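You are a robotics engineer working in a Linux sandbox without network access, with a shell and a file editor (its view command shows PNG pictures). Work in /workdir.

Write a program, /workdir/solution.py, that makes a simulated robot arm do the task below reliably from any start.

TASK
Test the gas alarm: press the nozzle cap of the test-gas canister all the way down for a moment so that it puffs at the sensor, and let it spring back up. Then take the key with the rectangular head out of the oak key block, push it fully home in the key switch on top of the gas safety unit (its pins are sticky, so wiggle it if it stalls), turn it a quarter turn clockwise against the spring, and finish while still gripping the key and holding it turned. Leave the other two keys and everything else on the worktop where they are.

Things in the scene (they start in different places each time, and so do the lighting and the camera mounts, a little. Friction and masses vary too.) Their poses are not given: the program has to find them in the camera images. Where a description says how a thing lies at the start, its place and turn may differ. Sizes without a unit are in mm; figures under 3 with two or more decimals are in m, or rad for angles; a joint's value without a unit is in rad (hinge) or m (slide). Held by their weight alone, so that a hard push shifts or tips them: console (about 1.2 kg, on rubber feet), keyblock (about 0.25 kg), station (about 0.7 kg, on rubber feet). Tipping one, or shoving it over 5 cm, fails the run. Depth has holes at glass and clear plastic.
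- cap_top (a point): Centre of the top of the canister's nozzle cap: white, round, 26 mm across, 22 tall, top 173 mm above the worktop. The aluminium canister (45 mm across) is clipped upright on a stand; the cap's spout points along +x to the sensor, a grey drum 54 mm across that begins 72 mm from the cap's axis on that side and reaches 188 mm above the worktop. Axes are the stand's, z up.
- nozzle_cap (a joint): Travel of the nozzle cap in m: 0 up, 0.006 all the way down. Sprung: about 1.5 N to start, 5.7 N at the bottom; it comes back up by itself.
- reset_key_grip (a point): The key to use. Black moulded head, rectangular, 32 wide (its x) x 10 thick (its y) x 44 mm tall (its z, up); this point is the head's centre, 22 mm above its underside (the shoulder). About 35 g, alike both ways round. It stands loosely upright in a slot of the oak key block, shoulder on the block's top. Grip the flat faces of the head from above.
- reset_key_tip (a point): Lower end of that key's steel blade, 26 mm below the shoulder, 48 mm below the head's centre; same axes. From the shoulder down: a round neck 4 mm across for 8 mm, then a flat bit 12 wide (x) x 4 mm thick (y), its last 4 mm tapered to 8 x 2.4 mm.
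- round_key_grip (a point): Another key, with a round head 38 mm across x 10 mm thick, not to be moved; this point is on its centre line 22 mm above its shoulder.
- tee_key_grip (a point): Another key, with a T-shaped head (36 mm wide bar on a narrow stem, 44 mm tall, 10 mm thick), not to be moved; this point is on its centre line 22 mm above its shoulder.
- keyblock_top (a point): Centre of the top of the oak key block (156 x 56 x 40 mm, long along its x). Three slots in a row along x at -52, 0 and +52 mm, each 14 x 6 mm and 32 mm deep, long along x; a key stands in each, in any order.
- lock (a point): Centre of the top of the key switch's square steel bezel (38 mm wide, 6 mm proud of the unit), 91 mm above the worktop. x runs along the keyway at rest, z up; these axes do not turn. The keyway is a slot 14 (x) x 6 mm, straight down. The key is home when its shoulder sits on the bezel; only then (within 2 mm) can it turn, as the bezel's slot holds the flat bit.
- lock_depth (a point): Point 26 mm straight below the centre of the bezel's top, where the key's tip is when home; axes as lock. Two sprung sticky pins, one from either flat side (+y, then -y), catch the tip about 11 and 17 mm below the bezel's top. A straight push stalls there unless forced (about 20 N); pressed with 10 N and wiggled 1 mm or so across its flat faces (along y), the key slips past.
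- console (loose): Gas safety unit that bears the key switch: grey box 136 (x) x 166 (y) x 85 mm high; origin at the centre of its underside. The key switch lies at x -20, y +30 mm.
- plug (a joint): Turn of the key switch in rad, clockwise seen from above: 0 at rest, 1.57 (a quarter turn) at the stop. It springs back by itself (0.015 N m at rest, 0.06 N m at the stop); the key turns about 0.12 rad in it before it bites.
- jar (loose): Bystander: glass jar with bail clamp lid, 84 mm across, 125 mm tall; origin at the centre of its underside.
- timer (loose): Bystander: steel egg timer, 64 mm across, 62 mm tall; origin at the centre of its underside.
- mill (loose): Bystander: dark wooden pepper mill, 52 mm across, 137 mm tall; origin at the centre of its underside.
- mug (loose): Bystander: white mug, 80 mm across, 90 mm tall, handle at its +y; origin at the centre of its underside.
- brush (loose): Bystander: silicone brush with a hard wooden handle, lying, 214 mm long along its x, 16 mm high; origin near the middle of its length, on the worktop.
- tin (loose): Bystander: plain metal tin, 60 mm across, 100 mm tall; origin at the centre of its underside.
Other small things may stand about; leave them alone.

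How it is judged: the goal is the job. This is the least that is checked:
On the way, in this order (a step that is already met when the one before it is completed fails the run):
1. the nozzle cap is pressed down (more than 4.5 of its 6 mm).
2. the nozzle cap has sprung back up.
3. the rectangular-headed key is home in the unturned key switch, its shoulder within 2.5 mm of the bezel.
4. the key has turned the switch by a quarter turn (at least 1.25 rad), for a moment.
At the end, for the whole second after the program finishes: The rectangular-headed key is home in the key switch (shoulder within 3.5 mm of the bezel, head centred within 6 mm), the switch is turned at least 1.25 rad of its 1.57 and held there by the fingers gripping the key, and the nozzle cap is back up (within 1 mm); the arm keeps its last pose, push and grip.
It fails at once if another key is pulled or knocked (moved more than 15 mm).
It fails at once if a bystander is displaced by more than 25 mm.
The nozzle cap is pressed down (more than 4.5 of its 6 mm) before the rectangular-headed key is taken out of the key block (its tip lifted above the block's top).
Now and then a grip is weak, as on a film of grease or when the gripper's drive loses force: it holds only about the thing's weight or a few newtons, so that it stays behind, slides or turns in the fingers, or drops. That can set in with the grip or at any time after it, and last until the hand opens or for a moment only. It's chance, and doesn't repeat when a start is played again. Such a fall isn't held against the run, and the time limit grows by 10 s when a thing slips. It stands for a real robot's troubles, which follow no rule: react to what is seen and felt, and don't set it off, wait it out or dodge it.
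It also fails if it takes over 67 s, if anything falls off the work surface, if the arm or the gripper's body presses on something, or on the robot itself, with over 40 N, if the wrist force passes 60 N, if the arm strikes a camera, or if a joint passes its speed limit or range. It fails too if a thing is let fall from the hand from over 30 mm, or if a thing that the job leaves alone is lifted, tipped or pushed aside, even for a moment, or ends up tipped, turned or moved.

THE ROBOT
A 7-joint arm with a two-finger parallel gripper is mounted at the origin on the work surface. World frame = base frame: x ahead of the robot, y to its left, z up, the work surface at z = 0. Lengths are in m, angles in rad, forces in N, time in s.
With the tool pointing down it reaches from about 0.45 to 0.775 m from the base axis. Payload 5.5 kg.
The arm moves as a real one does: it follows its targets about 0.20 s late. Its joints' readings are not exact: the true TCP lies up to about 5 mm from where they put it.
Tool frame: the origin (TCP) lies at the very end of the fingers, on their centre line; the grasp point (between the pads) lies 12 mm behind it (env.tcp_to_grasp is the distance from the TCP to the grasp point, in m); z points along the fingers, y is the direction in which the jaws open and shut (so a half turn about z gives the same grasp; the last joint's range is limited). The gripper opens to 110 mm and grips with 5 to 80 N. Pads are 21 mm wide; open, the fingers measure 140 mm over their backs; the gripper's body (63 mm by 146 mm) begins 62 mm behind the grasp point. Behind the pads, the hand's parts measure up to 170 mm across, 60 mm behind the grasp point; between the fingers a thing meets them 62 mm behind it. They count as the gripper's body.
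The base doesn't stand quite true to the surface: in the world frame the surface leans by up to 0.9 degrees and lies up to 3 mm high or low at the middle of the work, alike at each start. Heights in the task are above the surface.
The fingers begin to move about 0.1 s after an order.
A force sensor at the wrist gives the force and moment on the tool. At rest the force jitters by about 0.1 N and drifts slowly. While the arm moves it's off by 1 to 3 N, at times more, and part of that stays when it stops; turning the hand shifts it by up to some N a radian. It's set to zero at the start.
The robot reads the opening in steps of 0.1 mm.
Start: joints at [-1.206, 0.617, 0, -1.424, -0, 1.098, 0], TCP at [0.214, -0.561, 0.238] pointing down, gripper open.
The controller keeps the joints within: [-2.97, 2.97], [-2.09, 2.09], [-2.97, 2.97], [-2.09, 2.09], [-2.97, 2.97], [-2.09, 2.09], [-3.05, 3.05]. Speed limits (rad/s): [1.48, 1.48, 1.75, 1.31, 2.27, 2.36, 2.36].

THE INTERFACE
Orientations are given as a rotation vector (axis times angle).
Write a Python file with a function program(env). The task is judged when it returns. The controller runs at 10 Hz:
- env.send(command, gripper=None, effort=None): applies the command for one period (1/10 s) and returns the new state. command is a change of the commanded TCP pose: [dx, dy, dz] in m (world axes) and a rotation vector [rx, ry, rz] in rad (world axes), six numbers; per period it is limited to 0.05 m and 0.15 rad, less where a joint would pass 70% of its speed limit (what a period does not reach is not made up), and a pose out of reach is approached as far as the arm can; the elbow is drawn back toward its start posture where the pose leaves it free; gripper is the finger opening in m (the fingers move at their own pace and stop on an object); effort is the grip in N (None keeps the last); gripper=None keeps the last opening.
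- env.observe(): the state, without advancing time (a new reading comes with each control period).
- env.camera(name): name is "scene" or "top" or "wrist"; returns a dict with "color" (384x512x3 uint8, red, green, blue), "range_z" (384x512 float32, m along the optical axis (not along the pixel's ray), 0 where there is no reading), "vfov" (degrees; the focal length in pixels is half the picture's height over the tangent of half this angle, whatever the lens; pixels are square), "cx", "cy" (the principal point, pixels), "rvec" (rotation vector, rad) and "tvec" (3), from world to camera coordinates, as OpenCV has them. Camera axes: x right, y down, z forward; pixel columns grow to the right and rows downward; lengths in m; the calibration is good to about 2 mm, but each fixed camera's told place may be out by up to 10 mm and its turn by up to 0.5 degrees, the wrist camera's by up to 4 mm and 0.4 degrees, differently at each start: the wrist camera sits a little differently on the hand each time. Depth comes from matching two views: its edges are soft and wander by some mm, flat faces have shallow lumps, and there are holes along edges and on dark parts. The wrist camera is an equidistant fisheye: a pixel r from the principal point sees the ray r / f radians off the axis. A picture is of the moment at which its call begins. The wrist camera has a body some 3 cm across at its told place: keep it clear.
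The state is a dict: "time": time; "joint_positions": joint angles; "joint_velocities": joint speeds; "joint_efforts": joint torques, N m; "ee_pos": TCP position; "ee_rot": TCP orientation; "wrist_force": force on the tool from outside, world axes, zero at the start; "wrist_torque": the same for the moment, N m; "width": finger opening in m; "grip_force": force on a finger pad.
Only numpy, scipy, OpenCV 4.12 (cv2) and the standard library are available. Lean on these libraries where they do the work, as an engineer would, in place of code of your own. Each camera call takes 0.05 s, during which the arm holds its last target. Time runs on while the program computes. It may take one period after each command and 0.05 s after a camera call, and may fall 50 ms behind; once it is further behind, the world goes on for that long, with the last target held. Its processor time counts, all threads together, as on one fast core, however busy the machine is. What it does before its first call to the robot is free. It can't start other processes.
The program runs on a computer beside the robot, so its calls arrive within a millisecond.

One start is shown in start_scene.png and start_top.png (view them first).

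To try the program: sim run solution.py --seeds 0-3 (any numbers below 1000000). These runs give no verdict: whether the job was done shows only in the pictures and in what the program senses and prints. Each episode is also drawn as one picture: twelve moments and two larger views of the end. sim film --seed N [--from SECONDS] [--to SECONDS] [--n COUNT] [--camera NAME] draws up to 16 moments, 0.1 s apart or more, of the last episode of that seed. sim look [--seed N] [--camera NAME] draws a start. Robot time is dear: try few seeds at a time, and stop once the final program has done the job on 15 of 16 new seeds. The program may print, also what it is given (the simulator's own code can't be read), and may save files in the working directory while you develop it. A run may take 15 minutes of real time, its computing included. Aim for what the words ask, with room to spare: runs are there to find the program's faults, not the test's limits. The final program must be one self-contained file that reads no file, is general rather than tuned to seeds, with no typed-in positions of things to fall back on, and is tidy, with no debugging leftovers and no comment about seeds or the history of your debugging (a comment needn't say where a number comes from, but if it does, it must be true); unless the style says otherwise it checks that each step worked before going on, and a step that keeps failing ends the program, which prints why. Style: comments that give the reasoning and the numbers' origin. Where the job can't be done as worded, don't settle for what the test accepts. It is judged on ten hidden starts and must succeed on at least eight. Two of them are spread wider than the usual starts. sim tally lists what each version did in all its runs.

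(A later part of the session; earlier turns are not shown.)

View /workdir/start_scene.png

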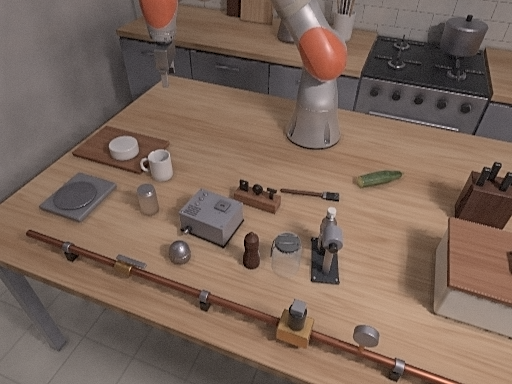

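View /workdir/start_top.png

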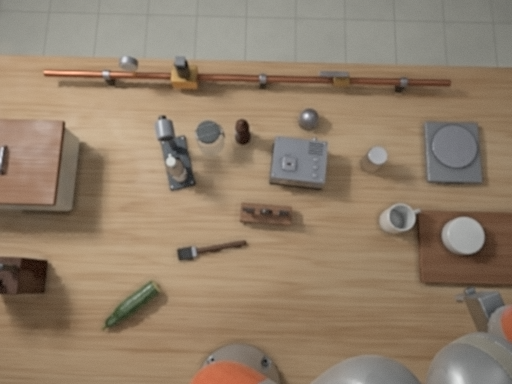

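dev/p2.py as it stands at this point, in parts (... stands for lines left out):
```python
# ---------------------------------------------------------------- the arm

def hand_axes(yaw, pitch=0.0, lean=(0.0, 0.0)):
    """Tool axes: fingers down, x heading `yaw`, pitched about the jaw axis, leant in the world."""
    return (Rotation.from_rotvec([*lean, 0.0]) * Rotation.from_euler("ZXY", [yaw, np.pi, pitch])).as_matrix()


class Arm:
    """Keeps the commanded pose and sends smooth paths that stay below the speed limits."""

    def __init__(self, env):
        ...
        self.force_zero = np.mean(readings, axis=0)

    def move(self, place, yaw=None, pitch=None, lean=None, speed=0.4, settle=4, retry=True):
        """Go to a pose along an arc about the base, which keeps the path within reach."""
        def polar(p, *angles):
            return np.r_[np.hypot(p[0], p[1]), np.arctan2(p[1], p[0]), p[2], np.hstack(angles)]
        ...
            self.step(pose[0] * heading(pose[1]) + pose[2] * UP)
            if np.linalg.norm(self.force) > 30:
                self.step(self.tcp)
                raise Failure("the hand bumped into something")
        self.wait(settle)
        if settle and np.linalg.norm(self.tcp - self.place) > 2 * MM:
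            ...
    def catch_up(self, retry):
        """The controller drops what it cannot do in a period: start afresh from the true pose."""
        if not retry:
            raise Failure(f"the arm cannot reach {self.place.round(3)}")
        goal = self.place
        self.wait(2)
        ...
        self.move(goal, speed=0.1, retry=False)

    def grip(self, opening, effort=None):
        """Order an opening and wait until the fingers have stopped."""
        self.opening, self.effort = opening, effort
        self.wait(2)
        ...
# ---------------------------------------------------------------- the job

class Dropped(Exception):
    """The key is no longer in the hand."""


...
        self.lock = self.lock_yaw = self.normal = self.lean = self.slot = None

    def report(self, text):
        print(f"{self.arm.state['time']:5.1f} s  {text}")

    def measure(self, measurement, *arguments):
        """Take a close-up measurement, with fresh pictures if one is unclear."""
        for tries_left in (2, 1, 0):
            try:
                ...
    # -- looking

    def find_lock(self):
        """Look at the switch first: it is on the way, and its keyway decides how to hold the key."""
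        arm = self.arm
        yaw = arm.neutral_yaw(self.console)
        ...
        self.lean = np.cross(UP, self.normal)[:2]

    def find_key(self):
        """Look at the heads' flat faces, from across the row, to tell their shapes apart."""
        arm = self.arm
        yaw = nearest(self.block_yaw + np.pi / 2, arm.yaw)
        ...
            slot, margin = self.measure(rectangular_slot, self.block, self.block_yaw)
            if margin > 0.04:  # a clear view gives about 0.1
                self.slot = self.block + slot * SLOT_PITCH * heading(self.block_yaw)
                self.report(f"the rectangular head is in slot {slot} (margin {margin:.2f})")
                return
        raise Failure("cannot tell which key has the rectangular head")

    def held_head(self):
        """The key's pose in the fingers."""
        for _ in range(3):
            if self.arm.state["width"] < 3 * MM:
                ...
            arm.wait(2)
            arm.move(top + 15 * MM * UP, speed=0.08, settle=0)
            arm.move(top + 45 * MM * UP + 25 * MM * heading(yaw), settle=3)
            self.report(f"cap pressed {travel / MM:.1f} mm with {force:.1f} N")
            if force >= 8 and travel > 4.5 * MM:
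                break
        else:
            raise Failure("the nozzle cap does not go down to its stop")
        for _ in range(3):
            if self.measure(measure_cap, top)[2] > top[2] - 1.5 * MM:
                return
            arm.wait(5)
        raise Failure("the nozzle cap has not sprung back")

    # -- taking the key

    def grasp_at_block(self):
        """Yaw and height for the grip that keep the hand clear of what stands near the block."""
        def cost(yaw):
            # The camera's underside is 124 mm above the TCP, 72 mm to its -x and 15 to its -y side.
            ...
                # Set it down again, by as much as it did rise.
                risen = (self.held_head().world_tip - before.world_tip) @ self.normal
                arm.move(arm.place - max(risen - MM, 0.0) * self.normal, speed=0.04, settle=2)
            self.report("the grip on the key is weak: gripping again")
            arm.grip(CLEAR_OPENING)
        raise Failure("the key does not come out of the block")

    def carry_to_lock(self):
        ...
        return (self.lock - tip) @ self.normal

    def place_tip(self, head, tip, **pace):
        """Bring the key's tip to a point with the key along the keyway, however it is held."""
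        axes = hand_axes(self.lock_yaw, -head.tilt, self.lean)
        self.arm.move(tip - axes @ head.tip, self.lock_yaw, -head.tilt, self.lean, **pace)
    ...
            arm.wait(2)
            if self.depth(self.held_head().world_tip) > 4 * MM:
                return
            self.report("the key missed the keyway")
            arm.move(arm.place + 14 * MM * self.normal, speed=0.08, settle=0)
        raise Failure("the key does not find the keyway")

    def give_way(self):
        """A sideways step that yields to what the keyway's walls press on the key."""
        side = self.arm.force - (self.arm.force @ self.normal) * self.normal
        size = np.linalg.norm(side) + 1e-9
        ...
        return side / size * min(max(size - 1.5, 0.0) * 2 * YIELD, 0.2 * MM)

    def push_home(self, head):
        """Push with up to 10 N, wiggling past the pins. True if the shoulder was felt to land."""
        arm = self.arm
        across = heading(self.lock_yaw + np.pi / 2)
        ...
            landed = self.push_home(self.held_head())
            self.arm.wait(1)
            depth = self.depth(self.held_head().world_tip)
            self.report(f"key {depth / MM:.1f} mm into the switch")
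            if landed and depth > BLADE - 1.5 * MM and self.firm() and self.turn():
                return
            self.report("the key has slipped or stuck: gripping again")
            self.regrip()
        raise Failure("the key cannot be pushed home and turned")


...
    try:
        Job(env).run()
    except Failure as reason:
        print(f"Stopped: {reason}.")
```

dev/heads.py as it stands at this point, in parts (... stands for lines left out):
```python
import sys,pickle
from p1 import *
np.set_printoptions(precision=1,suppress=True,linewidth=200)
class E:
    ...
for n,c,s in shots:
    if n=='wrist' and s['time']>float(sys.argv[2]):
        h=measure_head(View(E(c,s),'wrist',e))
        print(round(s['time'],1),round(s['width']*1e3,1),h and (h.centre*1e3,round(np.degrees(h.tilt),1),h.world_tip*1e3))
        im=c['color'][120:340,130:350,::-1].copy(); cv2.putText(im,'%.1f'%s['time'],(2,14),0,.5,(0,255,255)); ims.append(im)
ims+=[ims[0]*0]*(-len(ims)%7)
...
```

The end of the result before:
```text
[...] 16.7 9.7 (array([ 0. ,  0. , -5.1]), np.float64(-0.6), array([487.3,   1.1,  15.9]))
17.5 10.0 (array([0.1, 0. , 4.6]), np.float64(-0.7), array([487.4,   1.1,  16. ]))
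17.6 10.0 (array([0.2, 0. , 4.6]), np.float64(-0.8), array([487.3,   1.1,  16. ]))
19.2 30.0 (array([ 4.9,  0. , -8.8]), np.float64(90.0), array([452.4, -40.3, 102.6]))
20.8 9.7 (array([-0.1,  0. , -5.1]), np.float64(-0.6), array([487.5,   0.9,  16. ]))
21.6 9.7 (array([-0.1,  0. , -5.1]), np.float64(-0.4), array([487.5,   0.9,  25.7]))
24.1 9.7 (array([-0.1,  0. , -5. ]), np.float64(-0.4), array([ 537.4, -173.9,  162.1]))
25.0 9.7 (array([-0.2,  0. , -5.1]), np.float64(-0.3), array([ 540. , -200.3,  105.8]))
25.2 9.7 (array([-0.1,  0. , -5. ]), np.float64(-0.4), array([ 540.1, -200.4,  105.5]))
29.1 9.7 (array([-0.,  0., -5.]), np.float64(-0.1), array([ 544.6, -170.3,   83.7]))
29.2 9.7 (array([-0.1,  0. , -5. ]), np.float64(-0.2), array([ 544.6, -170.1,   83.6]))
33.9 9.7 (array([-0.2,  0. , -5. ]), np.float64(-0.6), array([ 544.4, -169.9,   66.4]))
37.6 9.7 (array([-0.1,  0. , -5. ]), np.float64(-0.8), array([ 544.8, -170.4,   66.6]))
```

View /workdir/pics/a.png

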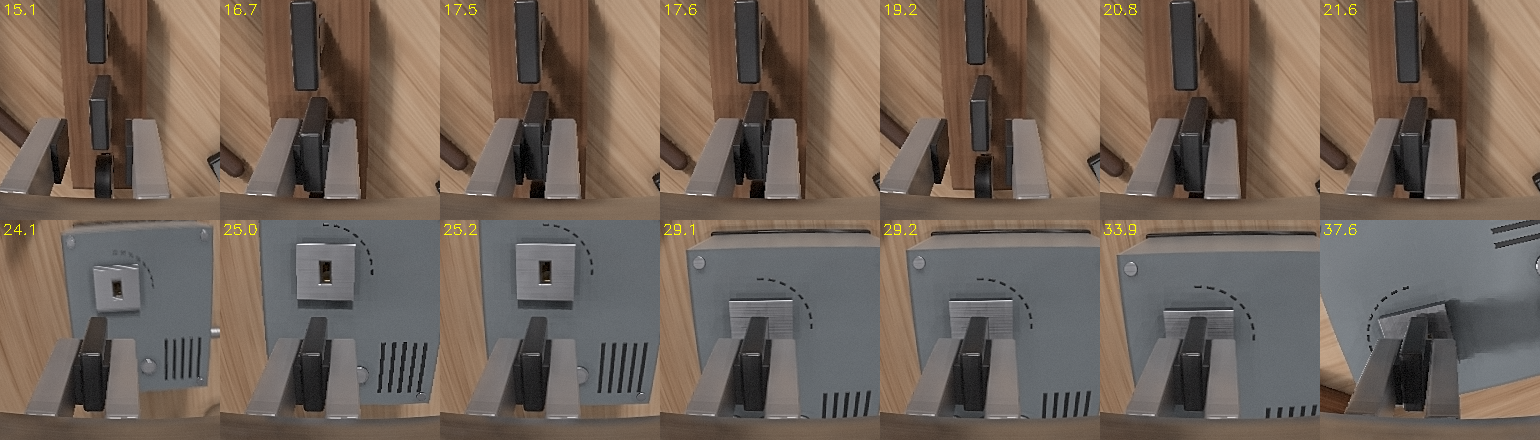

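```bash
cd /workdir; cat > solution.py <<'E'
"""Test the gas alarm, then put the rectangular-headed key in the key switch and hold it turned.

The fixed top camera gives rough places. Everything that needs a millimetre is measured with the
wrist camera, close up and relative to the fingers, so that the errors of its mount and of the
joint readings hardly matter. Contacts are made by feel and then checked by sight.
Lengths are in m, angles in rad, forces in N. Sizes of things are those of the task description.
"""
from itertools import permutations

import cv2
import numpy as np
from scipy.optimize import least_squares
from scipy.spatial.transform import Rotation

MM = 0.001
UP = np.array([0.0, 0.0, 1.0])

CAP_HEIGHT, CAP_TRAVEL = 173 * MM, 6 * MM
BLOCK_HEIGHT, SLOT_PITCH = 40 * MM, 52 * MM
CONSOLE_HEIGHT, BEZEL_PROUD = 85 * MM, 6 * MM
HEAD_WIDTH, HEAD_THICK, HEAD_TALL, BLADE = 32 * MM, 10 * MM, 44 * MM, 26 * MM
PAD_WIDTH = 21 * MM
PAD_LENGTH = 27 * MM  # from the TCP to the pads' upper ledge, measured by touching the cap
BODY_HEIGHT = 72 * MM  # the hand's body begins 60 mm behind the grasp point, itself 12 behind the TCP

TRAVEL_HEIGHT = 0.235  # of the empty fingertips: well over the sensor (188 mm)
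GRIP_HEIGHT = 17 * MM  # fingertips above the key's shoulder: the pads' whole length on the head
GRIP_FORCE = 60.0  # ample for the 10 N push into the switch

# Pressed on something hard, the arm was measured to give only about 1 mm per 40 N, and it runs
# two periods behind its target. Hard stops are therefore approached at a creep, and a force is
# corrected by 0.008 mm per N each period: a third of its error, which does not ring.
CREEP = 0.15 * MM
YIELD = 0.008 * MM


class Failure(Exception):
    """A step cannot be done; the message says why."""


class Dropped(Exception):
    """The key is no longer in the hand."""


# ---------------------------------------------------------------- geometry

def heading(yaw):
    return np.array([np.cos(yaw), np.sin(yaw), 0.0])


def at_height(place, z):
    return np.array([place[0], place[1], z])


def nearest(angle, reference, period=np.pi):
    """The equivalent of `angle`, modulo `period`, that is closest to `reference`."""
    return angle + period * np.round((reference - angle) / period)


def hand_axes(yaw, pitch=0.0, lean=(0.0, 0.0)):
    """Tool axes: fingers down, x heading `yaw`, pitched about the jaw axis, leant in the world."""
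    upright = Rotation.from_euler("ZXY", [yaw, np.pi, pitch])
    return (Rotation.from_rotvec([*lean, 0.0]) * upright).as_matrix()


def neutral_yaw(place):
    """The hand's yaw at which the last joint is in the middle of its range."""
    return np.arctan2(place[1], place[0]) + np.pi


def fit_plane(points, tolerances):
    """(a, b, c) of z = a x + b y + c, dropping outliers with a shrinking tolerance."""
    rows = np.c_[points[:, :2], np.ones(len(points))]
    plane = np.array([0.0, 0.0, np.median(points[:, 2])])
    for tolerance in tolerances:
        near = np.abs(points[:, 2] - rows @ plane) < tolerance
        plane = np.linalg.lstsq(rows[near], points[near, 2], rcond=None)[0]
    return plane


def above(plane, points):
    return points[..., 2] - points[..., :2] @ plane[:2] - plane[2]


def box(half_x, half_y, centre_x=0.0):
    return lambda x, y: (np.abs(x - centre_x) < half_x) & (np.abs(y) < half_y)


def disc(radius, centre_x=0.0):
    return lambda x, y: np.hypot(x - centre_x, y) < radius


def without(shape, hole):
    return lambda x, y: shape(x, y) & ~hole(x, y)


def inside(shape, points, centre, yaw):
    """Which points lie over or under a shape put at `centre` and turned by `yaw`."""
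    return shape((points - centre) @ heading(yaw), (points - centre) @ heading(yaw + np.pi / 2))


def grid(half_x, half_y, cell):
    """Coordinates (x, y) of a grid centred on zero; x runs along the first index."""
    nx, ny = round(half_x / cell), round(half_y / cell)
    return np.meshgrid(np.arange(-nx, nx + 1) * cell, np.arange(-ny, ny + 1) * cell, indexing="ij")


def flat_grid(centre, yaw, half_x, half_y, cell):
    x, y = grid(half_x, half_y, cell)
    return centre + x[..., None] * heading(yaw) + y[..., None] * heading(yaw + np.pi / 2)


def plane_grid(plane, centre, half, cell):
    places = flat_grid(centre, 0.0, half, half, cell)
    places[..., 2] -= above(plane, places)
    return places


def match(layers, yaws, half, cell, allowed=True):
    """Best (score, index, yaw) of a turned template on maps with square cells.

    A layer is (map, shape, weight): it scores the weight times the map's mean under the shape.
    A thing in plain view scores close to the sum of the positive weights.
    """
    gx, gy = grid(half, half, cell)
    maps = [image.astype(np.float32) for image, _, _ in layers]
    best = (-np.inf, None, None)
    for yaw in yaws:
        x, y = gx * np.cos(yaw) + gy * np.sin(yaw), gy * np.cos(yaw) - gx * np.sin(yaw)
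        score = 0.0
        for image, (_, shape, weight) in zip(maps, layers):
            kernel = shape(x, y).astype(np.float32)
            score = score + cv2.filter2D(image, -1, kernel * (weight / kernel.sum()),
                                         borderType=cv2.BORDER_CONSTANT)
        score = np.where(allowed, score, -np.inf)
        index = np.unravel_index(score.argmax(), score.shape)
        if score[index] > best[0]:
            best = (float(score[index]), index, yaw)
    return best


# ---------------------------------------------------------------- cameras

class View:
    """One picture, with its depth as world points (NaN in `image` where there is no reading)."""

    rays = {}

    def __init__(self, env, name, mount_error=(0.0, 0.0, 0.0)):
        state = env.observe()
        shot = env.camera(name)
        self.tcp = np.array(state["ee_pos"])
        self.tool = Rotation.from_rotvec(state["ee_rot"]).as_matrix()
        self.width = state["width"]
        self.color = shot["color"]
        depth = shot["range_z"]
        self.focal = depth.shape[0] / 2 / np.tan(np.radians(shot["vfov"]) / 2)
        self.centre = np.array([shot["cx"], shot["cy"]])
        self.turn = Rotation.from_rotvec(shot["rvec"]).as_matrix()
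        self.origin = -self.turn.T @ shot["tvec"] - self.tool @ mount_error
        if name not in View.rays:
            v, u = np.indices(depth.shape)
            xy = (np.dstack([u, v]) - self.centre) / self.focal
            if name == "wrist":  # equidistant fisheye
                angle = np.linalg.norm(xy, axis=2, keepdims=True) + 1e-9
                xy *= np.tan(angle) / angle
            View.rays[name] = np.dstack([xy, np.ones(depth.shape)])
        self.image = (View.rays[name] * np.where(depth > 0, depth, np.nan)[..., None]) @ self.turn
        self.image += self.origin
        self.points = self.image[depth > 0]

    def in_tool(self, points):
        return (points - self.tcp) @ self.tool

    def around(self, place, radius, half_height):
        """The points in an upright cylinder about `place`."""
        points = self.points[np.abs(self.points[:, 2] - place[2]) < half_height]
        return points[np.linalg.norm(points[:, :2] - place[:2], axis=1) < radius]

    def sample(self, places):
        """Colour and measured point that the wrist camera shows toward each place of a grid."""
        ray = (places - self.origin) @ self.turn.T
        radius = np.linalg.norm(ray[..., :2], axis=-1, keepdims=True) + 1e-9
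        pixel = self.centre + ray[..., :2] / radius * self.focal * np.arctan2(radius, ray[..., 2:])
        pixel = pixel.astype(np.float32)
        color = cv2.remap(self.color, pixel, None, cv2.INTER_LINEAR)
        seen = cv2.remap(self.image, pixel, None, cv2.INTER_NEAREST, borderValue=[np.nan] * 3)
        return color.astype(np.float32), seen


class Worktop:
    """Height map from the top camera: rough places (to some 15 mm) and obstacles."""

    CELL = 4 * MM  # a little more than a pixel of that camera on the worktop

    def __init__(self, view):
        self.view = view
        points = view.points
        reach = np.hypot(points[:, 0], points[:, 1])
        bare = (reach > 0.3) & (reach < 0.8) & (points[:, 0] > 0.25) & (np.abs(points[:, 2]) < 0.04)
        self.plane = fit_plane(points[bare][::5], (20 * MM, 8 * MM, 4 * MM))
        self.cells = flat_grid(np.array([0.5, 0.0, 0.0]), 0.0, 0.38, 0.72, self.CELL)  # the arm's reach
        height = above(self.plane, points)
        index = np.round((points[:, :2] - self.cells[0, 0, :2]) / self.CELL).astype(int)
        # The arm, at its start, is higher than 0.22 m and is left out.
        keep = (index >= 0).all(1) & (index < self.cells.shape[:2]).all(1) & (height < 0.22)
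        self.height = np.full(self.cells.shape[:2], -1, np.float32)
        np.maximum.at(self.height, tuple(index[keep].T), height[keep])
        self.height = np.where(self.height < -0.5, cv2.medianBlur(self.height, 3), self.height)

    @staticmethod
    def in_reach(points):
        reach = np.linalg.norm(points[..., :2], axis=-1)
        return (reach > 0.36) & (reach < 0.86)

    def band(self, low, high=1.0):
        return (self.height > low) & (self.height < high)

    def find(self, what, layers, yaws, half, height, least):
        """The layers ask for the thing's heights inside its outline and lower ground around it."""
        score, index, yaw = match(layers, np.radians(yaws), half, self.CELL, self.in_reach(self.cells))
        if score < least:
            raise Failure(f"the {what} is not in the top view (match {score:.2f})")
        return self.cells[index] + height * UP, yaw

    def console(self):
        return self.find("gas safety unit", [
            (self.band(0.071, 0.099), box(0.066, 0.081), 1.0),
            (self.band(0.06), without(box(0.086, 0.101), box(0.072, 0.087)), -1.0),
        ], range(-90, 90, 6), 0.136, CONSOLE_HEIGHT, 0.6)

    def block(self):
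        return self.find("key block", [
            (self.band(0.028, 0.09), box(0.076, 0.026), 1.0),
            (self.band(0.025), without(box(0.098, 0.048), box(0.084, 0.034)), -1.0),
            (self.band(0.05, 0.09), box(0.07, 0.006), 0.5),  # the row of keys
            (self.band(0.055), without(box(0.076, 0.028), box(0.076, 0.016)), -0.5),
        ], range(-90, 90, 6), 0.112, BLOCK_HEIGHT, 0.9)

    def cap(self):
        return self.find("nozzle cap", [
            (self.band(0.15, 0.185), disc(0.012), 1.0),
            (self.band(0.165, 0.2), disc(0.02, 0.097), 1.0),  # the sensor drum
            (self.band(0.14), without(disc(0.055), disc(0.03)), -2.0),
        ], range(-180, 180, 15), 0.12, CAP_HEIGHT, 1.2)[0]

    def tallest(self, centre, yaw, half_x, half_y):
        """Greatest height in a rectangle, which is widened by 15 mm for the error of the map."""
        shape = box(half_x + 15 * MM, half_y + 15 * MM)
        return self.height[inside(shape, self.cells, centre, yaw)].max(initial=0.0)

    def new_dark_spot(self, view):
        """Where a later top view shows a dark thing that was not there at the start."""
        before, now = (cv2.blur(v.color.astype(np.float32).mean(2), (3, 3)) + 1 for v in (self.view, view))
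        ratio = now / before
        low = self.in_reach(view.image) & (above(self.plane, view.image) < 0.125)
        # The key's head covers about 10 x 14 pixels.
        darker = cv2.blur(((ratio < 0.75 * np.median(ratio)) & low).astype(np.float32), (11, 11))
        row, column = np.unravel_index(darker.argmax(), darker.shape)
        if darker[row, column] < 0.25:
            raise Failure("the dropped key is nowhere to be seen")
        spot = np.nanmedian(view.image[max(row - 3, 0):row + 4, max(column - 3, 0):column + 4], axis=(0, 1))
        return at_height(spot, above(self.plane, spot))


# ---------------------------------------------------------------- close-up measurements

def mount_error(view):
    """How far (tool axes) the wrist camera shows the open, empty fingers from where they are."""
    x, y, z = view.in_tool(view.points).T
    finger = (np.abs(x) < 0.02) & (z > -0.045) & (z < -0.006)
    finger &= np.abs(np.abs(y) - view.width / 2) < 0.02
    if finger.sum() < 500:
        raise Failure("the wrist camera does not show the fingers")
    x, y, z = x[finger], y[finger], z[finger]
    # The faces toward the camera give x, the gripping faces y, the pads' upper ledges z.
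    dx = np.median(x[x < np.percentile(x, 20) + 2 * MM]) + PAD_WIDTH / 2
    inner = np.abs(x - dx) < 7 * MM
    dy = np.mean([np.median(y[inner & (z > -0.02) & (side * y > 0)]) for side in (-1, 1)])
    recess = np.abs(y - dy) - view.width / 2  # the pads stand 3 mm proud of the fingers
    dz = np.median(z[inner & (recess > 0.8 * MM) & (recess < 2.0 * MM)]) + PAD_LENGTH
    return np.array([dx, dy, dz])


def measure_cap(view, rough):
    """Centre of the top of the nozzle cap."""
    points = view.around(rough, 35 * MM, 15 * MM)
    if len(points) < 300:
        raise Failure("the wrist camera does not show the nozzle cap")
    top = np.median(points[points[:, 2] > np.percentile(points[:, 2], 90) - 2 * MM, 2])
    places = flat_grid(at_height(rough, top), 0.0, 45 * MM, 45 * MM, MM)
    level = np.abs(view.sample(places)[1][..., 2] - top) < 2.5 * MM
    score, index, _ = match([(level, disc(13 * MM), 1.0),
                             (level, without(disc(18 * MM), disc(13 * MM)), -1.0)], [0.0], 18 * MM, MM)
    if score < 0.5:
        raise Failure(f"the nozzle cap has no round top in the wrist view (match {score:.2f})")
    return at_height(places[index], np.median(view.around(places[index], 9 * MM, 3 * MM)[:, 2]))


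def measure_block(view, rough, rough_yaw):
    """Centre of the key block's top and the heading of its row of slots."""
    points = view.around(rough, 70 * MM, 12 * MM)
    if len(points) < 1000:
        raise Failure("the wrist camera does not show the key block")
    top = np.median(points[:, 2])
    places = flat_grid(at_height(rough, top), rough_yaw, 110 * MM, 60 * MM, MM)
    rise = view.sample(places)[1][..., 2] - top
    # Keys and fingers hide parts of the block, so only its top and the lower ground get a vote.
    vote = (np.abs(rise) < 3 * MM).astype(float) - (rise < -3 * MM)
    outline = box(78 * MM, 28 * MM)
    score, index, yaw = match([(vote, outline, 1.0), (vote, without(box(82 * MM, 32 * MM), outline), -0.25)],
                              np.radians(np.arange(-9, 9.1, 1.0)), 88 * MM, MM)
    if score < 0.5:
        raise Failure(f"the key block's outline is unclear in the wrist view (match {score:.2f})")
    return places[index], rough_yaw + yaw


def rectangular_slot(view, block, yaw):
    """Which slot (-1, 0, 1) holds the rectangular head, and by what margin; needs a side view."""
    along, across = heading(yaw), heading(yaw + np.pi / 2)
    across = across * np.sign((view.origin - block) @ across)
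    x, z = grid(22 * MM, 17 * MM, MM)
    z = z + 26 * MM  # from 9 mm above the shoulder, where depth tells a head from the block
    outlines = [np.abs(x) < HEAD_WIDTH / 2,  # rectangular
                np.hypot(x, z - 25 * MM) < 19 * MM,  # round
                np.abs(x) < np.where(z > 33 * MM, 18 * MM, 6 * MM)]  # tee
    misfit = np.zeros((3, 3))
    for slot in range(3):
        foot = block + (slot - 1) * SLOT_PITCH * along + HEAD_THICK / 2 * across
        face = foot + x[..., None] * along + z[..., None] * UP
        behind = (face - view.sample(face)[1]) @ across
        known = behind > -6 * MM  # neither a hole nor hidden by a finger
        solid = behind < 3 * MM
        for shape, outline in enumerate(outlines):
            # A key has 1 mm of play in its slot and the block's place is good to about 1 mm.
            misfit[slot, shape] = min(((np.roll(outline, shift, 0) != solid) & known).mean()
                                      for shift in range(-2, 3))
    # There is one key of each shape, so whole assignments are compared.
    cost = [min(misfit[order, range(3)].sum() for order in permutations(range(3)) if order[0] == slot)
            for slot in range(3)]
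    return int(np.argmin(cost)) - 1, np.sort(cost)[1] - min(cost)


def measure_lock(view, console):
    """Centre of the keyway's mouth, its heading, and the upward normal of the unit's top."""
    points = view.around(console, 65 * MM, 15 * MM)
    if len(points) < 3000:
        raise Failure("the wrist camera does not show the gas safety unit")
    plane = fit_plane(points[::3], (4 * MM, 2 * MM, 1.2 * MM)) + [0.0, 0.0, BEZEL_PROUD]
    normal = np.r_[-plane[:2], 1.0] / np.linalg.norm(np.r_[plane[:2], 1.0])

    places = plane_grid(plane, console, 80 * MM, MM)
    level = np.abs(above(plane, view.sample(places)[1])) < 2.5 * MM
    bezel = box(19 * MM, 19 * MM)
    score, index, yaw = match([(level, bezel, 1.0), (level, without(box(23 * MM, 23 * MM), bezel), -1.0)],
                              np.radians(np.arange(0, 90, 2.0)), 33 * MM, MM)
    if score < 0.6:
        raise Failure(f"the key switch's bezel is not in the wrist view (match {score:.2f})")

    # Depth edges wander, so the slot itself is found by colour. Its shadow and its brass are
    # both darker in blue than the steel; glints on its rim are clipped off.
    cell = 0.2 * MM
    places = plane_grid(plane, places[index], 13 * MM, cell)
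    blue = view.sample(places)[0][..., 2]
    dark = np.clip((0.9 - blue / np.median(blue)) / 0.3, 0, 1)
    slot = box(7.3 * MM, 3.3 * MM)  # 14 x 6 mm and its bevelled rim
    score, index, yaw = match([(dark, slot, 1.0), (dark, without(box(9 * MM, 5 * MM), slot), -1.0)],
                              [yaw, yaw + np.pi / 2], 11 * MM, cell,
                              disc(2.5 * MM)(*grid(13 * MM, 13 * MM, cell)))
    if score < 0.25:
        raise Failure(f"the keyway is not in the wrist view (match {score:.2f})")
    return places[index], yaw, normal


def measure_lying_key(view, rough):
    """Centre of the upper face of a fallen key's head, and the heading from its tip to its head."""
    color, seen = view.sample(flat_grid(rough, 0.0, 22 * MM, 22 * MM, MM))
    known = np.abs(seen[..., 2] - rough[2]) < 20 * MM
    if known.sum() < 500:
        raise Failure("the wrist camera does not show the dropped key")
    # The head covers a good third of that patch and is the darkest thing in it.
    grey = color.mean(2)[known]
    plane = fit_plane(seen[known][grey <= np.percentile(grey, 35)], (5 * MM, 3 * MM, 2 * MM, MM))
    places = plane_grid(plane, rough, 75 * MM, MM)
    rise = above(plane, view.sample(places)[1])
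    level = np.abs(rise) < 1.5 * MM
    lower = np.abs(rise + 3 * MM) < 2 * MM  # the bit is 6 mm thinner than the head
    head, bit = box(HEAD_TALL / 2, HEAD_WIDTH / 2), box(7 * MM, 5 * MM, -38 * MM)
    score, index, yaw = match([(level, head, 1.0), (level, without(box(26 * MM, 20 * MM), head), -1.0),
                               (lower, bit, 0.4),
                               (lower, without(box(7 * MM, 13 * MM, -38 * MM), bit), -0.4)],
                              np.radians(np.arange(0, 360, 4.0)), 48 * MM, MM)
    if score < 0.7 or np.hypot(*plane[:2]) > 0.35:
        raise Failure(f"the dropped key does not lie flat and free (match {score:.2f})")
    return places[index], yaw


class Head:
    """The pose of a key's head near the fingers: its centre and its tilt about the jaw axis."""

    def __init__(self, view, centre, tilt):
        self.tilt = tilt
        self.tip = centre + (HEAD_TALL / 2 + BLADE) * np.array([np.sin(tilt), 0.0, np.cos(tilt)])
        self.world_centre = view.tcp + view.tool @ centre
        self.world_tip = view.tcp + view.tool @ self.tip


def measure_head(view, standing_at=None):
    """The head in the fingers, or the one with its centre near `standing_at`; None if not there.

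    The camera sees the head's top and one side, which fix its outline in the tool's x-z plane.
    """
    gripped = standing_at is None
    expected = np.zeros(3) if gripped else view.in_tool(standing_at)
    # A head that is held by its narrow sides shows its thickness in that plane, not its width.
    breadth = HEAD_THICK if gripped and view.width > 2 * HEAD_THICK else HEAD_WIDTH
    x, y, z = (view.in_tool(view.points) - expected).T
    # The window leaves out the block's top (22 mm down) and the other keys (33 mm off).
    near = (np.abs(x) < 29 * MM) & (z > -55 * MM) & (z < 19 * MM)
    near &= np.abs(y + expected[1]) < view.width / 2 - 1.5 * MM
    if near.sum() < 150:
        return None
    side = 0.0 if gripped else np.mean(np.percentile(y[near & (z < np.median(z[near]))], [5, 95]))
    near &= np.abs(y - side) < 3 * MM
    x, z = x[near], z[near]
    if len(x) < 150:
        return None

    def distance(pose):
        dx, dz, tilt = x - pose[0], z - pose[1], pose[2]
        u = np.abs(dx * np.cos(tilt) - dz * np.sin(tilt)) - breadth / 2
        v = np.abs(dx * np.sin(tilt) + dz * np.cos(tilt)) - HEAD_TALL / 2
        return np.hypot(np.maximum(u, 0), np.maximum(v, 0)) + np.minimum(np.maximum(u, v), 0)

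    # The bound on the tilt rules out the same corner with its sides exchanged.
    fits = [least_squares(distance, [0.0, depth, tilt], bounds=([-1, -1, -0.75], [1, 1, 0.75]),
                          loss="cauchy", f_scale=0.7 * MM, x_scale=[MM, MM, 0.05], max_nfev=20)
            for depth, tilt in ((-5 * MM, 0), (12 * MM, 0), (-20 * MM, 0), (-5 * MM, 0.4), (-5 * MM, -0.4))]
    best = min(fits, key=lambda fit: fit.cost)
    if (np.abs(best.fun) < 1.5 * MM).sum() < max(120, 0.4 * len(x)):
        return None
    return Head(view, np.array([best.x[0], side, best.x[1]]) + expected, best.x[2])


# ---------------------------------------------------------------- the arm

class Arm:
    """Keeps the commanded pose and sends smooth paths that stay below the speed limits."""

    def __init__(self, env):
        self.env = env
        self.state = env.observe()
        self.place, self.axes = self.tcp, Rotation.from_rotvec(self.state["ee_rot"]).as_matrix()
        self.yaw = nearest(np.arctan2(self.axes[1, 0], self.axes[0, 0]), neutral_yaw(self.place), 2 * np.pi)
        self.pitch, self.lean = 0.0, np.zeros(2)
        self.force_zero = np.zeros(3)
        self.opening = self.effort = None
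        self.holding = False
        self.mount_error = np.mean([mount_error(View(env, "wrist")) for _ in range(2)], axis=0)

    @property
    def tcp(self):
        return np.array(self.state["ee_pos"])

    @property
    def force(self):
        return self.state["wrist_force"] - self.force_zero

    def look(self):
        return View(self.env, "wrist", self.mount_error)

    def step(self, place=None):
        place = self.place if place is None else place
        axes = hand_axes(self.yaw, self.pitch, self.lean)
        turn = Rotation.from_matrix(axes @ self.axes.T).as_rotvec()
        self.state = self.env.send(np.r_[place - self.place, turn], self.opening, self.effort)
        self.place, self.axes = place, axes
        if self.holding and self.state["width"] < 3 * MM:
            self.holding = False
            raise Dropped

    def wait(self, periods):
        for _ in range(periods):
            self.step()

    def tare(self):
        readings = []
        for _ in range(2):
            self.step()
            readings.append(self.state["wrist_force"])
        self.force_zero = np.mean(readings, axis=0)

    def move(self, place, yaw=None, pitch=None, lean=None, speed=0.4, settle=4, retry=True):
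        """Go to a pose along an arc about the base, which keeps the path within reach."""
        def polar(p, *angles):
            return np.r_[np.hypot(p[0], p[1]), np.arctan2(p[1], p[0]), p[2], np.hstack(angles)]

        start = polar(self.place, self.yaw, self.pitch, self.lean)
        span = polar(place, self.yaw if yaw is None else yaw, self.pitch if pitch is None else pitch,
                     self.lean if lean is None else lean) - start
        # At these rates no joint was seen to pass 60% of its speed limit.
        seconds = max(np.linalg.norm(place - self.place) / speed, abs(span[0]) / 0.17,
                      abs(span[1]) / 0.85, abs(span[2]) / 0.22, abs(span[3] - span[1]) / 1.4,
                      np.hypot(span[3], span[4]) / 1.35, abs(span[4]) / 0.5, 0.1)
        periods = int(np.ceil(seconds * 10))
        profile = np.convolve(np.ones(periods), np.ones(np.clip(periods, 2, 4)))  # ramps up and down
        for share in np.cumsum(profile) / profile.sum():
            pose = start + share * span
            self.yaw, self.pitch, self.lean = pose[3], pose[4], pose[5:]
            self.step(pose[0] * heading(pose[1]) + pose[2] * UP)
            if np.linalg.norm(self.force) > 30:
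                self.step(self.tcp)
                raise Failure("the hand bumped into something")
        self.wait(settle)
        if settle and np.linalg.norm(self.tcp - self.place) > 2 * MM:
            if not retry:
                raise Failure(f"the arm cannot reach {self.place.round(3)}")
            # The controller drops what it cannot do in a period: start afresh from the true pose.
            self.wait(2)
            self.place, self.axes = self.tcp, Rotation.from_rotvec(self.state["ee_rot"]).as_matrix()
            self.move(place, speed=0.1, retry=False)

    def jaws(self, opening, effort=None):
        """Order an opening and wait until the fingers have stopped."""
        self.holding = False
        self.opening, self.effort = opening, effort
        self.wait(2)
        for _ in range(20):
            before = self.state["width"]
            self.step()
            if abs(self.state["width"] - before) < 0.3 * MM:
                break

    def grip(self):
        self.jaws(0.0, GRIP_FORCE)
        self.holding = True

    def firm(self, width=HEAD_THICK):
        """Do the fingers press on something of that width with the force that was ordered?"""
        return abs(self.state["width"] - width) < 1.5 * MM and self.state["grip_force"] > self.effort / 2


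# ---------------------------------------------------------------- the job

class Job:
    def __init__(self, env):
        self.env = env
        self.arm = Arm(env)
        self.start = (self.arm.place, self.arm.yaw)
        self.worktop = Worktop(View(env, "top"))
        self.console, self.console_yaw = self.worktop.console()
        self.block, self.block_yaw = self.worktop.block()
        self.cap = self.worktop.cap()
        self.lock = self.lock_yaw = self.normal = self.lean = self.slot = None

    def run(self):
        self.find_lock()
        self.press_cap()
        self.find_key()
        bring_key = self.bring_from_block
        for _ in range(4):
            try:
                bring_key()
                self.seat_and_turn()
                return
            except Dropped:
                self.report("the key has left the fingers")
                bring_key = self.bring_dropped_key
        raise Failure("the key keeps slipping out of the fingers")

    def report(self, text):
        print(f"{self.arm.state['time']:5.1f} s  {text}")

    # -- looking

    def measure(self, measurement, *arguments):
        """Take a close-up measurement, with fresh pictures if one is unclear."""
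        for tries_left in (2, 1, 0):
            try:
                return measurement(self.arm.look(), *arguments)
            except Failure:
                if not tries_left:
                    raise
                self.arm.wait(1)

    def held_head(self):
        """The key's pose in the fingers."""
        for _ in range(3):
            head = measure_head(self.arm.look())
            if head:
                return head
            self.arm.wait(1)
        raise Dropped

    def find_lock(self):
        """Look at the switch first: it is on the way, and its keyway decides how to hold the key."""
        arm = self.arm
        yaw = neutral_yaw(self.console)
        # Things show clear of the fingers when they lie toward the camera, on the tool's -x side.
        arm.move(at_height(self.console, TRAVEL_HEIGHT) + 25 * MM * heading(yaw), yaw)
        self.lock, keyway, self.normal = self.measure(measure_lock, self.console)
        # Of the two ways round, take the one that centres the turn in the last joint's range.
        self.lock_yaw = nearest(keyway, neutral_yaw(self.lock) + 0.9)
        self.lean = np.cross(UP, self.normal)[:2]

    def find_key(self):
        """Look at the heads' flat faces, from across the row, to tell their shapes apart."""
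        arm = self.arm
        yaw = nearest(self.block_yaw + np.pi / 2, neutral_yaw(self.block))
        arm.opening = 0.11  # the fingers hide least when wide open
        arm.move(at_height(self.block, TRAVEL_HEIGHT) - 20 * MM * heading(yaw), yaw, settle=0)
        for back in (20 * MM, 35 * MM, 10 * MM):
            arm.move(at_height(self.block, 0.15) - back * heading(yaw))
            self.block, self.block_yaw = self.measure(measure_block, self.block, self.block_yaw)
            slot, margin = self.measure(rectangular_slot, self.block, self.block_yaw)
            if margin > 0.04:  # a clear view gives about 0.1
                self.slot = self.block + slot * SLOT_PITCH * heading(self.block_yaw)
                self.report(f"the rectangular head is in slot {slot} (margin {margin:.2f})")
                return
        raise Failure("cannot tell which key has the rectangular head")

    # -- the gas test

    def press_cap(self):
        arm = self.arm
        yaw = nearest(self.block_yaw + np.pi / 2, neutral_yaw(self.cap))  # ready for the keys
        arm.opening = 0.0  # the shut fingertips make a flat pad about as wide as the cap
        arm.move(at_height(self.cap, TRAVEL_HEIGHT) + 25 * MM * heading(yaw), yaw)
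        for _ in range(3):
            top = self.measure(measure_cap, self.cap)
            arm.move(top + 4 * MM * UP, speed=0.1, settle=3)
            arm.tare()
            # The spring gives 5.7 N at most, so 8 N means that the cap is on its stop.
            while arm.force[2] < 8 and arm.place[2] > top[2] - CAP_TRAVEL - 4 * MM:
                early = arm.place[2] > top[2] - 4 * MM
                arm.step(arm.place - (0.8 * MM if early else CREEP) * UP)
            travel, force = top[2] - arm.tcp[2], arm.force[2]
            arm.step(arm.tcp)
            arm.wait(2)
            arm.move(top + 15 * MM * UP, speed=0.08, settle=0)
            arm.move(top + 45 * MM * UP + 25 * MM * heading(yaw), settle=3)
            self.report(f"cap pressed {travel / MM:.1f} mm with {force:.1f} N")
            if force >= 8 and travel > CAP_TRAVEL - 1.2 * MM:
                break
        else:
            raise Failure("the nozzle cap does not go down to its stop")
        for _ in range(3):
            if self.measure(measure_cap, top)[2] > top[2] - MM:
                return
            arm.wait(5)
        raise Failure("the nozzle cap has not sprung back")

    # -- taking the key

    def look_for_standing(self, shoulder, yaw, spare=0.0):
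        """Hover over where a key should stand, within `spare` in height, and look for its head."""
        arm = self.arm
        arm.opening = 30 * MM + spare
        arm.move(shoulder + (HEAD_TALL + 8 * MM + spare) * UP, yaw, 0.0, self.lean)
        for _ in range(2):
            head = measure_head(arm.look(), shoulder + HEAD_TALL / 2 * UP)
            if head:
                return head
        return None

    def grip_standing(self, head, height=GRIP_HEIGHT):
        arm = self.arm
        grasp = head.world_centre + (height - HEAD_TALL / 2) * self.normal
        arm.move(at_height(grasp, arm.place[2]), settle=0)
        arm.move(grasp, speed=0.08, settle=3)
        arm.grip()

    def grasp_at_block(self):
        """Yaw and height for the grip that keep the hand clear of what stands near the block."""
        def cost(yaw):
            # The camera is told to be at (-72, -15) mm in the tool; it will come down to 180 mm.
            camera = self.slot + hand_axes(yaw) @ np.array([-72 * MM, -15 * MM, 0.0])
            blocked = self.worktop.tallest(camera, yaw, 20 * MM, 20 * MM) > 0.15
            return 10 * blocked + abs(yaw - self.lock_yaw)

        neutral = neutral_yaw(self.slot)
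        yaws = nearest(self.block_yaw, neutral) + np.array([-np.pi, 0.0, np.pi])
        yaw = min(yaws[np.abs(yaws - neutral) < 2.7], key=cost)
        # The hand's body would come down to 129 mm; 12 mm more clear the pepper mill.
        crowded = self.worktop.tallest(self.slot, yaw, 32 * MM, 85 * MM) > 0.105
        return yaw, GRIP_HEIGHT + (12 * MM if crowded else 0.0)

    def take_from_block(self):
        arm = self.arm
        yaw, height = self.grasp_at_block()
        arm.opening = 30 * MM
        arm.move(at_height(self.slot, 0.15), yaw, settle=0)
        for _ in range(4):
            head = self.look_for_standing(self.slot, yaw)
            if head is None:
                raise Failure("the key is not standing in its slot")
            self.grip_standing(head, height)
            if arm.firm():
                # See whether the key follows while its blade is still well inside the slot.
                before = self.held_head()
                arm.move(arm.place + 10 * MM * self.normal, speed=0.04, settle=3)
                after = self.held_head()
                if arm.firm() and np.linalg.norm(after.tip - before.tip) < 2 * MM:
                    arm.move(arm.place + 22 * MM * self.normal, speed=0.08, settle=0)
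                    return
                risen = (after.world_tip - before.world_tip) @ self.normal
                arm.move(arm.place - max(risen - MM, 0.0) * self.normal, speed=0.04, settle=2)
            self.report("the grip on the key is weak: gripping again")
            arm.jaws(30 * MM)
        raise Failure("the key does not come out of the block")

    def carry(self, goal, yaw):
        """Lift the key and bring it over `goal`, 20 mm clear of everything on the way."""
        arm = self.arm
        way = goal - arm.place
        tallest = self.worktop.tallest(arm.place + way / 2, np.arctan2(way[1], way[0]),
                                       np.hypot(way[0], way[1]) / 2, 70 * MM)
        # Glass does not show in the map, so the way is never lower than the mill's 137 mm.
        height = max(tallest, 0.137) + 20 * MM + GRIP_HEIGHT + BLADE
        arm.move(at_height(arm.place, height), settle=0)
        arm.move(at_height(goal, height), yaw, settle=0)

    def bring_from_block(self):
        self.take_from_block()
        self.carry(self.lock + 30 * MM * heading(self.lock_yaw), self.lock_yaw)
        self.enter_keyway()

    # -- the key switch

    def depth(self, tip):
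        return (self.lock - tip) @ self.normal

    def place_tip(self, head, tip, **pace):
        """Bring the key's tip to a point with the key along the keyway, however it is held."""
        yaw = nearest(self.lock_yaw, self.arm.yaw, np.pi / 2)
        axes = hand_axes(yaw, -head.tilt, self.lean)
        self.arm.move(tip - axes @ head.tip, yaw, -head.tilt, self.lean, **pace)

    def give_way(self):
        """A sideways step that yields to what the keyway's walls press on the key."""
        side = self.arm.force - (self.arm.force @ self.normal) * self.normal
        size = np.linalg.norm(side) + 1e-9
        # The first 1.5 N may be the sensor's own error. Sideways the arm and fingers are softer.
        return side / size * min(max(size - 1.5, 0.0) * 2 * YIELD, 0.2 * MM)

    def enter_keyway(self):
        """Put the blade 8 mm into the keyway, short of the first pin."""
        arm = self.arm
        along, across = heading(self.lock_yaw), heading(self.lock_yaw + np.pi / 2)
        # The tapered tip finds the slot from 3 mm off along it and from 1.8 mm off across it.
        for dx, dy in ((0, 0), (0, 0), (0, 2), (0, -2), (3, 0), (-3, 0)):
            self.place_tip(self.held_head(), self.lock + 14 * MM * self.normal + 30 * MM * heading(arm.yaw))
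            # Key and keyway are measured from the same pose, so the camera's errors cancel.
            self.lock, keyway, _ = self.measure(measure_lock, self.console)
            self.lock_yaw = nearest(keyway, self.lock_yaw)
            head = self.held_head()
            mouth = self.lock + dx * MM * along + dy * MM * across
            self.place_tip(head, mouth + 8 * MM * self.normal, speed=0.1, settle=0)
            self.place_tip(head, mouth + 2 * MM * self.normal, speed=0.05, settle=2)
            arm.tare()
            depth = -2 * MM
            while depth < 8 * MM and arm.force @ self.normal < 5:
                advance = 2 * CREEP if depth < 2 * MM else 0.7 * MM
                depth += advance
                arm.step(arm.place - advance * self.normal + self.give_way())
            if depth < 8 * MM:
                arm.step(arm.tcp + 0.2 * MM * self.normal)
            arm.wait(2)
            if self.depth(self.held_head().world_tip) > 4 * MM:
                return
            self.report("the key missed the keyway")
            arm.move(arm.place + 14 * MM * self.normal, speed=0.08, settle=0)
        raise Failure("the key does not find the keyway")

    def push_home(self):
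        """Push with up to 10 N, wiggling past the pins. True if the shoulder was felt to land."""
        arm = self.arm
        head, width = self.held_head(), arm.state["width"]
        across = heading(self.lock_yaw + np.pi / 2)
        centre, stalled = arm.place, 0
        # However the key sits in the fingers, their lowest corner must stop short of the bezel.
        free = -(arm.axes @ head.tip) @ self.normal - PAD_WIDTH / 2 * abs(np.sin(arm.pitch))
        limit = min(BLADE + 2.5 * MM, free - 3 * MM)
        for period in range(100):
            push = arm.force @ self.normal
            depth = self.depth(arm.tcp + arm.axes @ head.tip)
            lead = (arm.tcp - centre) @ self.normal  # how far the target runs ahead of the arm
            if depth > limit or not arm.firm(width):
                break
            if push > 8 and depth > BLADE - 1.5 * MM:
                arm.step(centre + lead * self.normal)
                return True
            pins = 9 * MM < depth + lead < 20 * MM
            pace = CREEP if depth + lead > BLADE - 1.2 * MM else 0.4 * MM if pins else 0.6 * MM
            advance = (10 - push) * YIELD
            if push < 8:
                advance = max(advance, pace * min((10 - push) / 6, 1.0))
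            elif push > 12:
                advance = min(advance, 0.25 * MM - lead)  # 0.25 mm of lead presses with 10 N
            stalled = stalled + 1 if push > 7 else max(stalled - 1, 0)
            centre = centre - advance * self.normal + self.give_way()
            # The arm's lag takes a third off a wiggle of this pace; it widens while the key sticks.
            swing = min(1.2 + 0.05 * stalled, 2.2) * MM if pins or stalled > 3 else 0.0
            arm.step(centre + swing * np.sin(period * np.pi / 4) * across)
        arm.step(centre + (arm.tcp - centre) @ self.normal * self.normal)
        return False

    def straighten(self):
        """A key that stood free on a pin has leant over: bring it back in line with the keyway."""
        head = self.held_head()
        if abs(head.tilt + self.arm.pitch) > 0.04:
            self.place_tip(head, self.lock - (self.depth(head.world_tip) - MM) * self.normal, speed=0.03)

    def regrip(self):
        """Let go of the key in the keyway and take it afresh; the narrow gap keeps it upright."""
        arm = self.arm
        head = self.held_head()
        arm.jaws(20 * MM)
        # Once free, a key that is short of the first pin (11 mm) sinks onto it.
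        sink = max(11 * MM - self.depth(head.world_tip), 0.0)
        grasp = head.world_centre + (GRIP_HEIGHT - HEAD_TALL / 2 - sink) * self.normal
        arm.move(grasp, pitch=0.0, speed=0.08, settle=3)
        arm.tare()
        arm.grip()
        self.straighten()

    def turn(self):
        """Turn clockwise until the stop is felt and hold. Turns back and returns False otherwise."""
        arm = self.arm
        pivot, offset = self.lock, arm.place - self.lock

        def turn_to(angle):
            """One period; returns the moment about the switch's axis."""
            nonlocal pivot
            # Keep the shoulder lightly on the bezel, but within 0.5 mm whatever the sensor's drift.
            rise = (pivot - self.lock) @ self.normal
            lift = np.clip(rise + (arm.force @ self.normal - 4) * YIELD, -0.5 * MM, 0.5 * MM) - rise
            pivot = pivot + lift * self.normal + self.give_way()
            arm.yaw = self.lock_yaw - angle
            arm.step(pivot + Rotation.from_rotvec(-angle * self.normal).apply(offset))
            return (arm.state["wrist_torque"] + np.cross(arm.tcp - pivot, arm.force)) @ self.normal

        at_rest = np.mean([turn_to(0.0) for _ in range(3)])
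        # The stop is due at 1.57 rad plus the play. Spring and friction give under 0.1 N m.
        angle, torque = 0.0, 0.0
        while angle < 2.05 and (torque < 0.2 or angle < 1.5) and torque < 0.4 and arm.firm():
            angle += 0.1 if angle < 1.55 else 0.02
            torque = turn_to(angle) - at_rest
        if torque >= 0.2 and angle > 1.55:
            angle -= 0.04  # the two periods that the target ran ahead
            torque = np.mean([turn_to(angle) for _ in range(5)][2:]) - at_rest
            home = self.depth(self.held_head().world_tip) > BLADE - 2 * MM
            turn_to(angle)
            if home and arm.firm():
                self.report(f"key turned to the stop ({angle:.2f} rad at the hand), held with {torque:.2f} N m")
                return True
        for back in np.linspace(angle, 0.0, int(angle / 0.1) + 2):
            turn_to(back)
        arm.wait(3)
        return False

    def seat_and_turn(self):
        for _ in range(5):
            landed = self.push_home()
            self.arm.wait(1)
            depth = self.depth(self.held_head().world_tip)
            self.report(f"key {depth / MM:.1f} mm into the switch")
            if landed and depth > BLADE - 1.5 * MM and self.arm.firm() and self.turn():
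                return
            self.report("the key has slipped or stuck: gripping again")
            self.regrip()
        raise Failure("the key cannot be pushed home and turned")

    # -- after a drop

    def take_in_keyway(self, depth, spare):
        """Grip the key that stands about `depth` deep in the keyway; False if it is not there."""
        head = self.look_for_standing(self.lock + (BLADE - depth) * self.normal, self.lock_yaw, spare)
        if head is None:
            return False
        self.grip_standing(head)
        self.arm.tare()
        self.straighten()
        return True

    def bring_dropped_key(self):
        """Leave the key in the keyway and gripped by its flat faces, from wherever it has fallen."""
        arm = self.arm
        arm.holding = False
        arm.opening = 45 * MM
        over_slot, over_lock = (np.linalg.norm((arm.place - p)[:2]) < 20 * MM for p in (self.slot, self.lock))
        arm.move(arm.place + 30 * MM * UP, settle=0)
        # Straight over a slot it may well have fallen into it.
        if over_slot and self.look_for_standing(self.slot, self.grasp_at_block()[0], 26 * MM):
            return self.bring_from_block()
        if over_lock and self.take_in_keyway(11 * MM, 15 * MM):
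            return
        # A lying key offers only its narrow sides. Held by them, it is stood in the keyway.
        self.pick_up_lying()
        self.swing_blade_down()
        yaw = nearest(self.lock_yaw + np.pi / 2, neutral_yaw(self.lock))
        self.carry(self.lock + 30 * MM * heading(yaw), yaw)
        self.enter_keyway()
        self.push_home()
        depth = self.depth(self.held_head().world_tip)
        arm.jaws(45 * MM)
        arm.move(arm.place + 50 * MM * UP, settle=0)
        if not self.take_in_keyway(depth, 5 * MM):
            raise Dropped

    def pick_up_lying(self):
        """Find the fallen key and grip it 16 mm from its shoulder, the blade toward the camera."""
        arm = self.arm
        # From the start pose the arm hides nothing, and casts the shadows of the first picture.
        arm.move(at_height(arm.place, TRAVEL_HEIGHT), pitch=0.0, settle=0)
        arm.move(*self.start, settle=3)
        centre = self.worktop.new_dark_spot(View(self.env, "top"))
        yaw = neutral_yaw(centre)
        arm.move(at_height(centre, TRAVEL_HEIGHT) + 20 * MM * heading(yaw), yaw)
        centre, yaw = self.measure(measure_lying_key, centre)
        yaw = nearest(yaw, neutral_yaw(centre), 2 * np.pi)
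        self.report(f"the key lies at {centre.round(3)}")
        grasp = centre - 6 * MM * heading(yaw)

        # Go as deep beside the head as the ground under the fingers allows, and check for room.
        points = arm.look().around(grasp, 0.1, 0.1)
        fingers = without(box(13 * MM, 39 * MM), box(13 * MM, 20 * MM))
        ground = np.percentile(points[inside(fingers, points, grasp, yaw), 2], 95)
        grasp[2] = max(centre[2] - 8 * MM, ground + MM)
        under_body = points[inside(box(36 * MM, 80 * MM), points, grasp, yaw), 2]
        if grasp[2] > centre[2] - 2 * MM or (under_body > grasp[2] + BODY_HEIGHT - 3 * MM).sum() > 20:
            raise Failure("the dropped key lies too close to something else to be picked up")
        arm.move(at_height(grasp, TRAVEL_HEIGHT), yaw, settle=0)
        arm.move(grasp + 40 * MM * UP + 15 * MM * heading(yaw))
        closer, closer_yaw = self.measure(measure_lying_key, centre)
        grasp += closer - centre
        arm.move(grasp + 12 * MM * UP, nearest(closer_yaw, yaw), settle=0)
        arm.move(grasp, speed=0.02, settle=2)
        for _ in range(3):
            arm.grip()
            if arm.firm(HEAD_WIDTH):
                return
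            arm.jaws(45 * MM)
        raise Failure("the dropped key cannot be gripped")

    def free_edge(self):
        """A point on a top edge of the unit with room beside it, and the yaw that faces the unit."""
        # The unit's axes follow the keyway's. The switch lies at (-20, +30) mm in them.
        yaw = nearest(self.lock_yaw, self.console_yaw, np.pi / 2)
        if (self.lock - self.console) @ (3 * heading(yaw + np.pi / 2) - 2 * heading(yaw)) < 0:
            yaw += np.pi
        centre = self.lock + 20 * MM * heading(yaw) - 30 * MM * heading(yaw + np.pi / 2) - BEZEL_PROUD * UP
        choices = []
        for side, half in enumerate((68 * MM, 83 * MM) * 2):
            outward = heading(yaw + side * np.pi / 2)
            edge = centre + half * outward
            facing = nearest(yaw + side * np.pi / 2 + np.pi, neutral_yaw(edge), 2 * np.pi)
            twist = abs(facing - neutral_yaw(edge))
            room = (self.worktop.tallest(edge + 60 * MM * outward, facing, 20 * MM, 35 * MM) < 25 * MM
                    and self.worktop.tallest(edge, facing, 60 * MM, 80 * MM) < 0.11)
            if room and twist < 2.9 and 0.44 < np.linalg.norm((edge + 25 * MM * outward)[:2]) < 0.77:
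                choices.append((abs(facing - self.arm.yaw), edge, facing))
        if not choices:
            raise Failure("there is no free edge on which to turn the dropped key upright")
        return min(choices, key=lambda choice: choice[0])[1:]

    def swing_blade_down(self):
        """Lever the level key nearly upright in a light grip, with its head on the unit's edge."""
        arm = self.arm
        edge, yaw = self.free_edge()

        def fingertips(angle):
            # The key pivots 4 mm above the fingertips; the edge bears on its face 23 mm from there.
            out = 23 * MM * np.cos(angle) + HEAD_THICK / 2 * np.sin(angle)
            down = 23 * MM * np.sin(angle) - HEAD_THICK / 2 * np.cos(angle) + 4 * MM
            return edge - out * heading(yaw) - down * UP

        self.carry(fingertips(0.0), yaw)
        arm.move(fingertips(0.0) + 5 * MM * UP)
        arm.effort = 5.0
        arm.tare()
        # At 1.15 rad the fingers' sides are still 3 mm from the unit's wall.
        for angle in np.linspace(-0.15, 1.15, 20):
            arm.step(fingertips(angle))
            if np.linalg.norm(arm.force) > 12:
                arm.step(arm.tcp)
                raise Failure("the key does not swing in the fingers")
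        arm.wait(2)
        arm.effort = GRIP_FORCE
        arm.move(arm.place - 10 * MM * heading(yaw), settle=0)


def program(env):
    try:
        Job(env).run()
    except Failure as reason:
        print(f"Stopped: {reason}.")
E
cat > dev/inject.py <<'E'


# fault injection for development: FAULT = (method name, periods into it, periods long, opening)
def _arm_fault():
    name,delay,length,gap=FAULT
    st={'n':None}
    orig=getattr(Job,name)
    def wrapped(self,*a,**k):
        if st['n'] is None: st['n']=0
        return orig(self,*a,**k)
    setattr(Job,name,wrapped)
    send0=_Rec.send
    def send(s,c,g=None,e=None):
        if st['n'] is not None:
            st['n']+=1
            if length<0 and st['n']>delay and g and g>0.015: st['n']=1e9
            if delay<st['n']<=(delay+length if length>0 else 1e8):
                if st['n']==delay+1: print('FAULT',s.e.observe()['time'])
                g=gap
        return send0(s,c,g,e)
    _Rec.send=send
_arm_fault()
E
cat > dev/go.sh <<'E'
#!/bin/bash
# go.sh seeds [fault tuple]
cd /workdir; f=dev/try_$$.py
if [ -n "$2" ]; then { cat solution.py dev/wrap.py; echo "FAULT=$2"; cat dev/inject.py; } > $f; else cat solution.py dev/wrap.py > $f; fi
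sim run $f --seeds $1; rm $f
E
chmod +x dev/go.sh; sed -i 's/^from p1 import \*/sys.path.insert(0,"."); from solution import */; s/h.centre\*1e3/h.tip*1e3/' dev/heads.py
dev/go.sh 13 "('push_home',12,-1,0.0104)"; dev/go.sh 14 "('carry',14,2,0.016)"
```

```text
seed 13: ran (39.08 s, 1.18 s of it while the program computed)
  peaks (forces smoothed over 0.04 s; joint_speed as a share of its limit): {'wrist_N': 10.91, 'joint_speed': 0.47}
  printed:
     11.4 s  cap pressed 6.7 mm with 9.0 N
     14.1 s  the rectangular head is in slot 0 (margin 0.12)
    FAULT 28.0833
     28.5 s  key 13.2 mm into the switch
     28.5 s  the key has slipped or stuck: gripping again
     33.9 s  key 25.7 mm into the switch
     37.8 s  key turned to the stop (1.82 rad at the hand), held with 0.20 N m
    data/run_5041406363.pkl
seed 13 drawn, picture: /workdir/pics/film_25_13.png
1 run
seed 14: ran (27.07 s, 1.68 s of it while the program computed)
  peaks (forces smoothed over 0.04 s; joint_speed as a share of its limit): {'wrist_N': 10.91, 'joint_speed': 0.53}
  printed:
     10.3 s  cap pressed 6.0 mm with 9.2 N
     12.3 s  the rectangular head is in slot 1 (margin 0.11)
    FAULT 19.2833
     19.7 s  the key has left the fingers
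     25.1 s  the key lies at [ 0.479 -0.112  0.011]
    Stopped: the dropped key lies too close to something else to be picked up.
    data/run_5067884182.pkl
seed 14 drawn, picture: /workdir/pics/film_26_14.png
1 run
```

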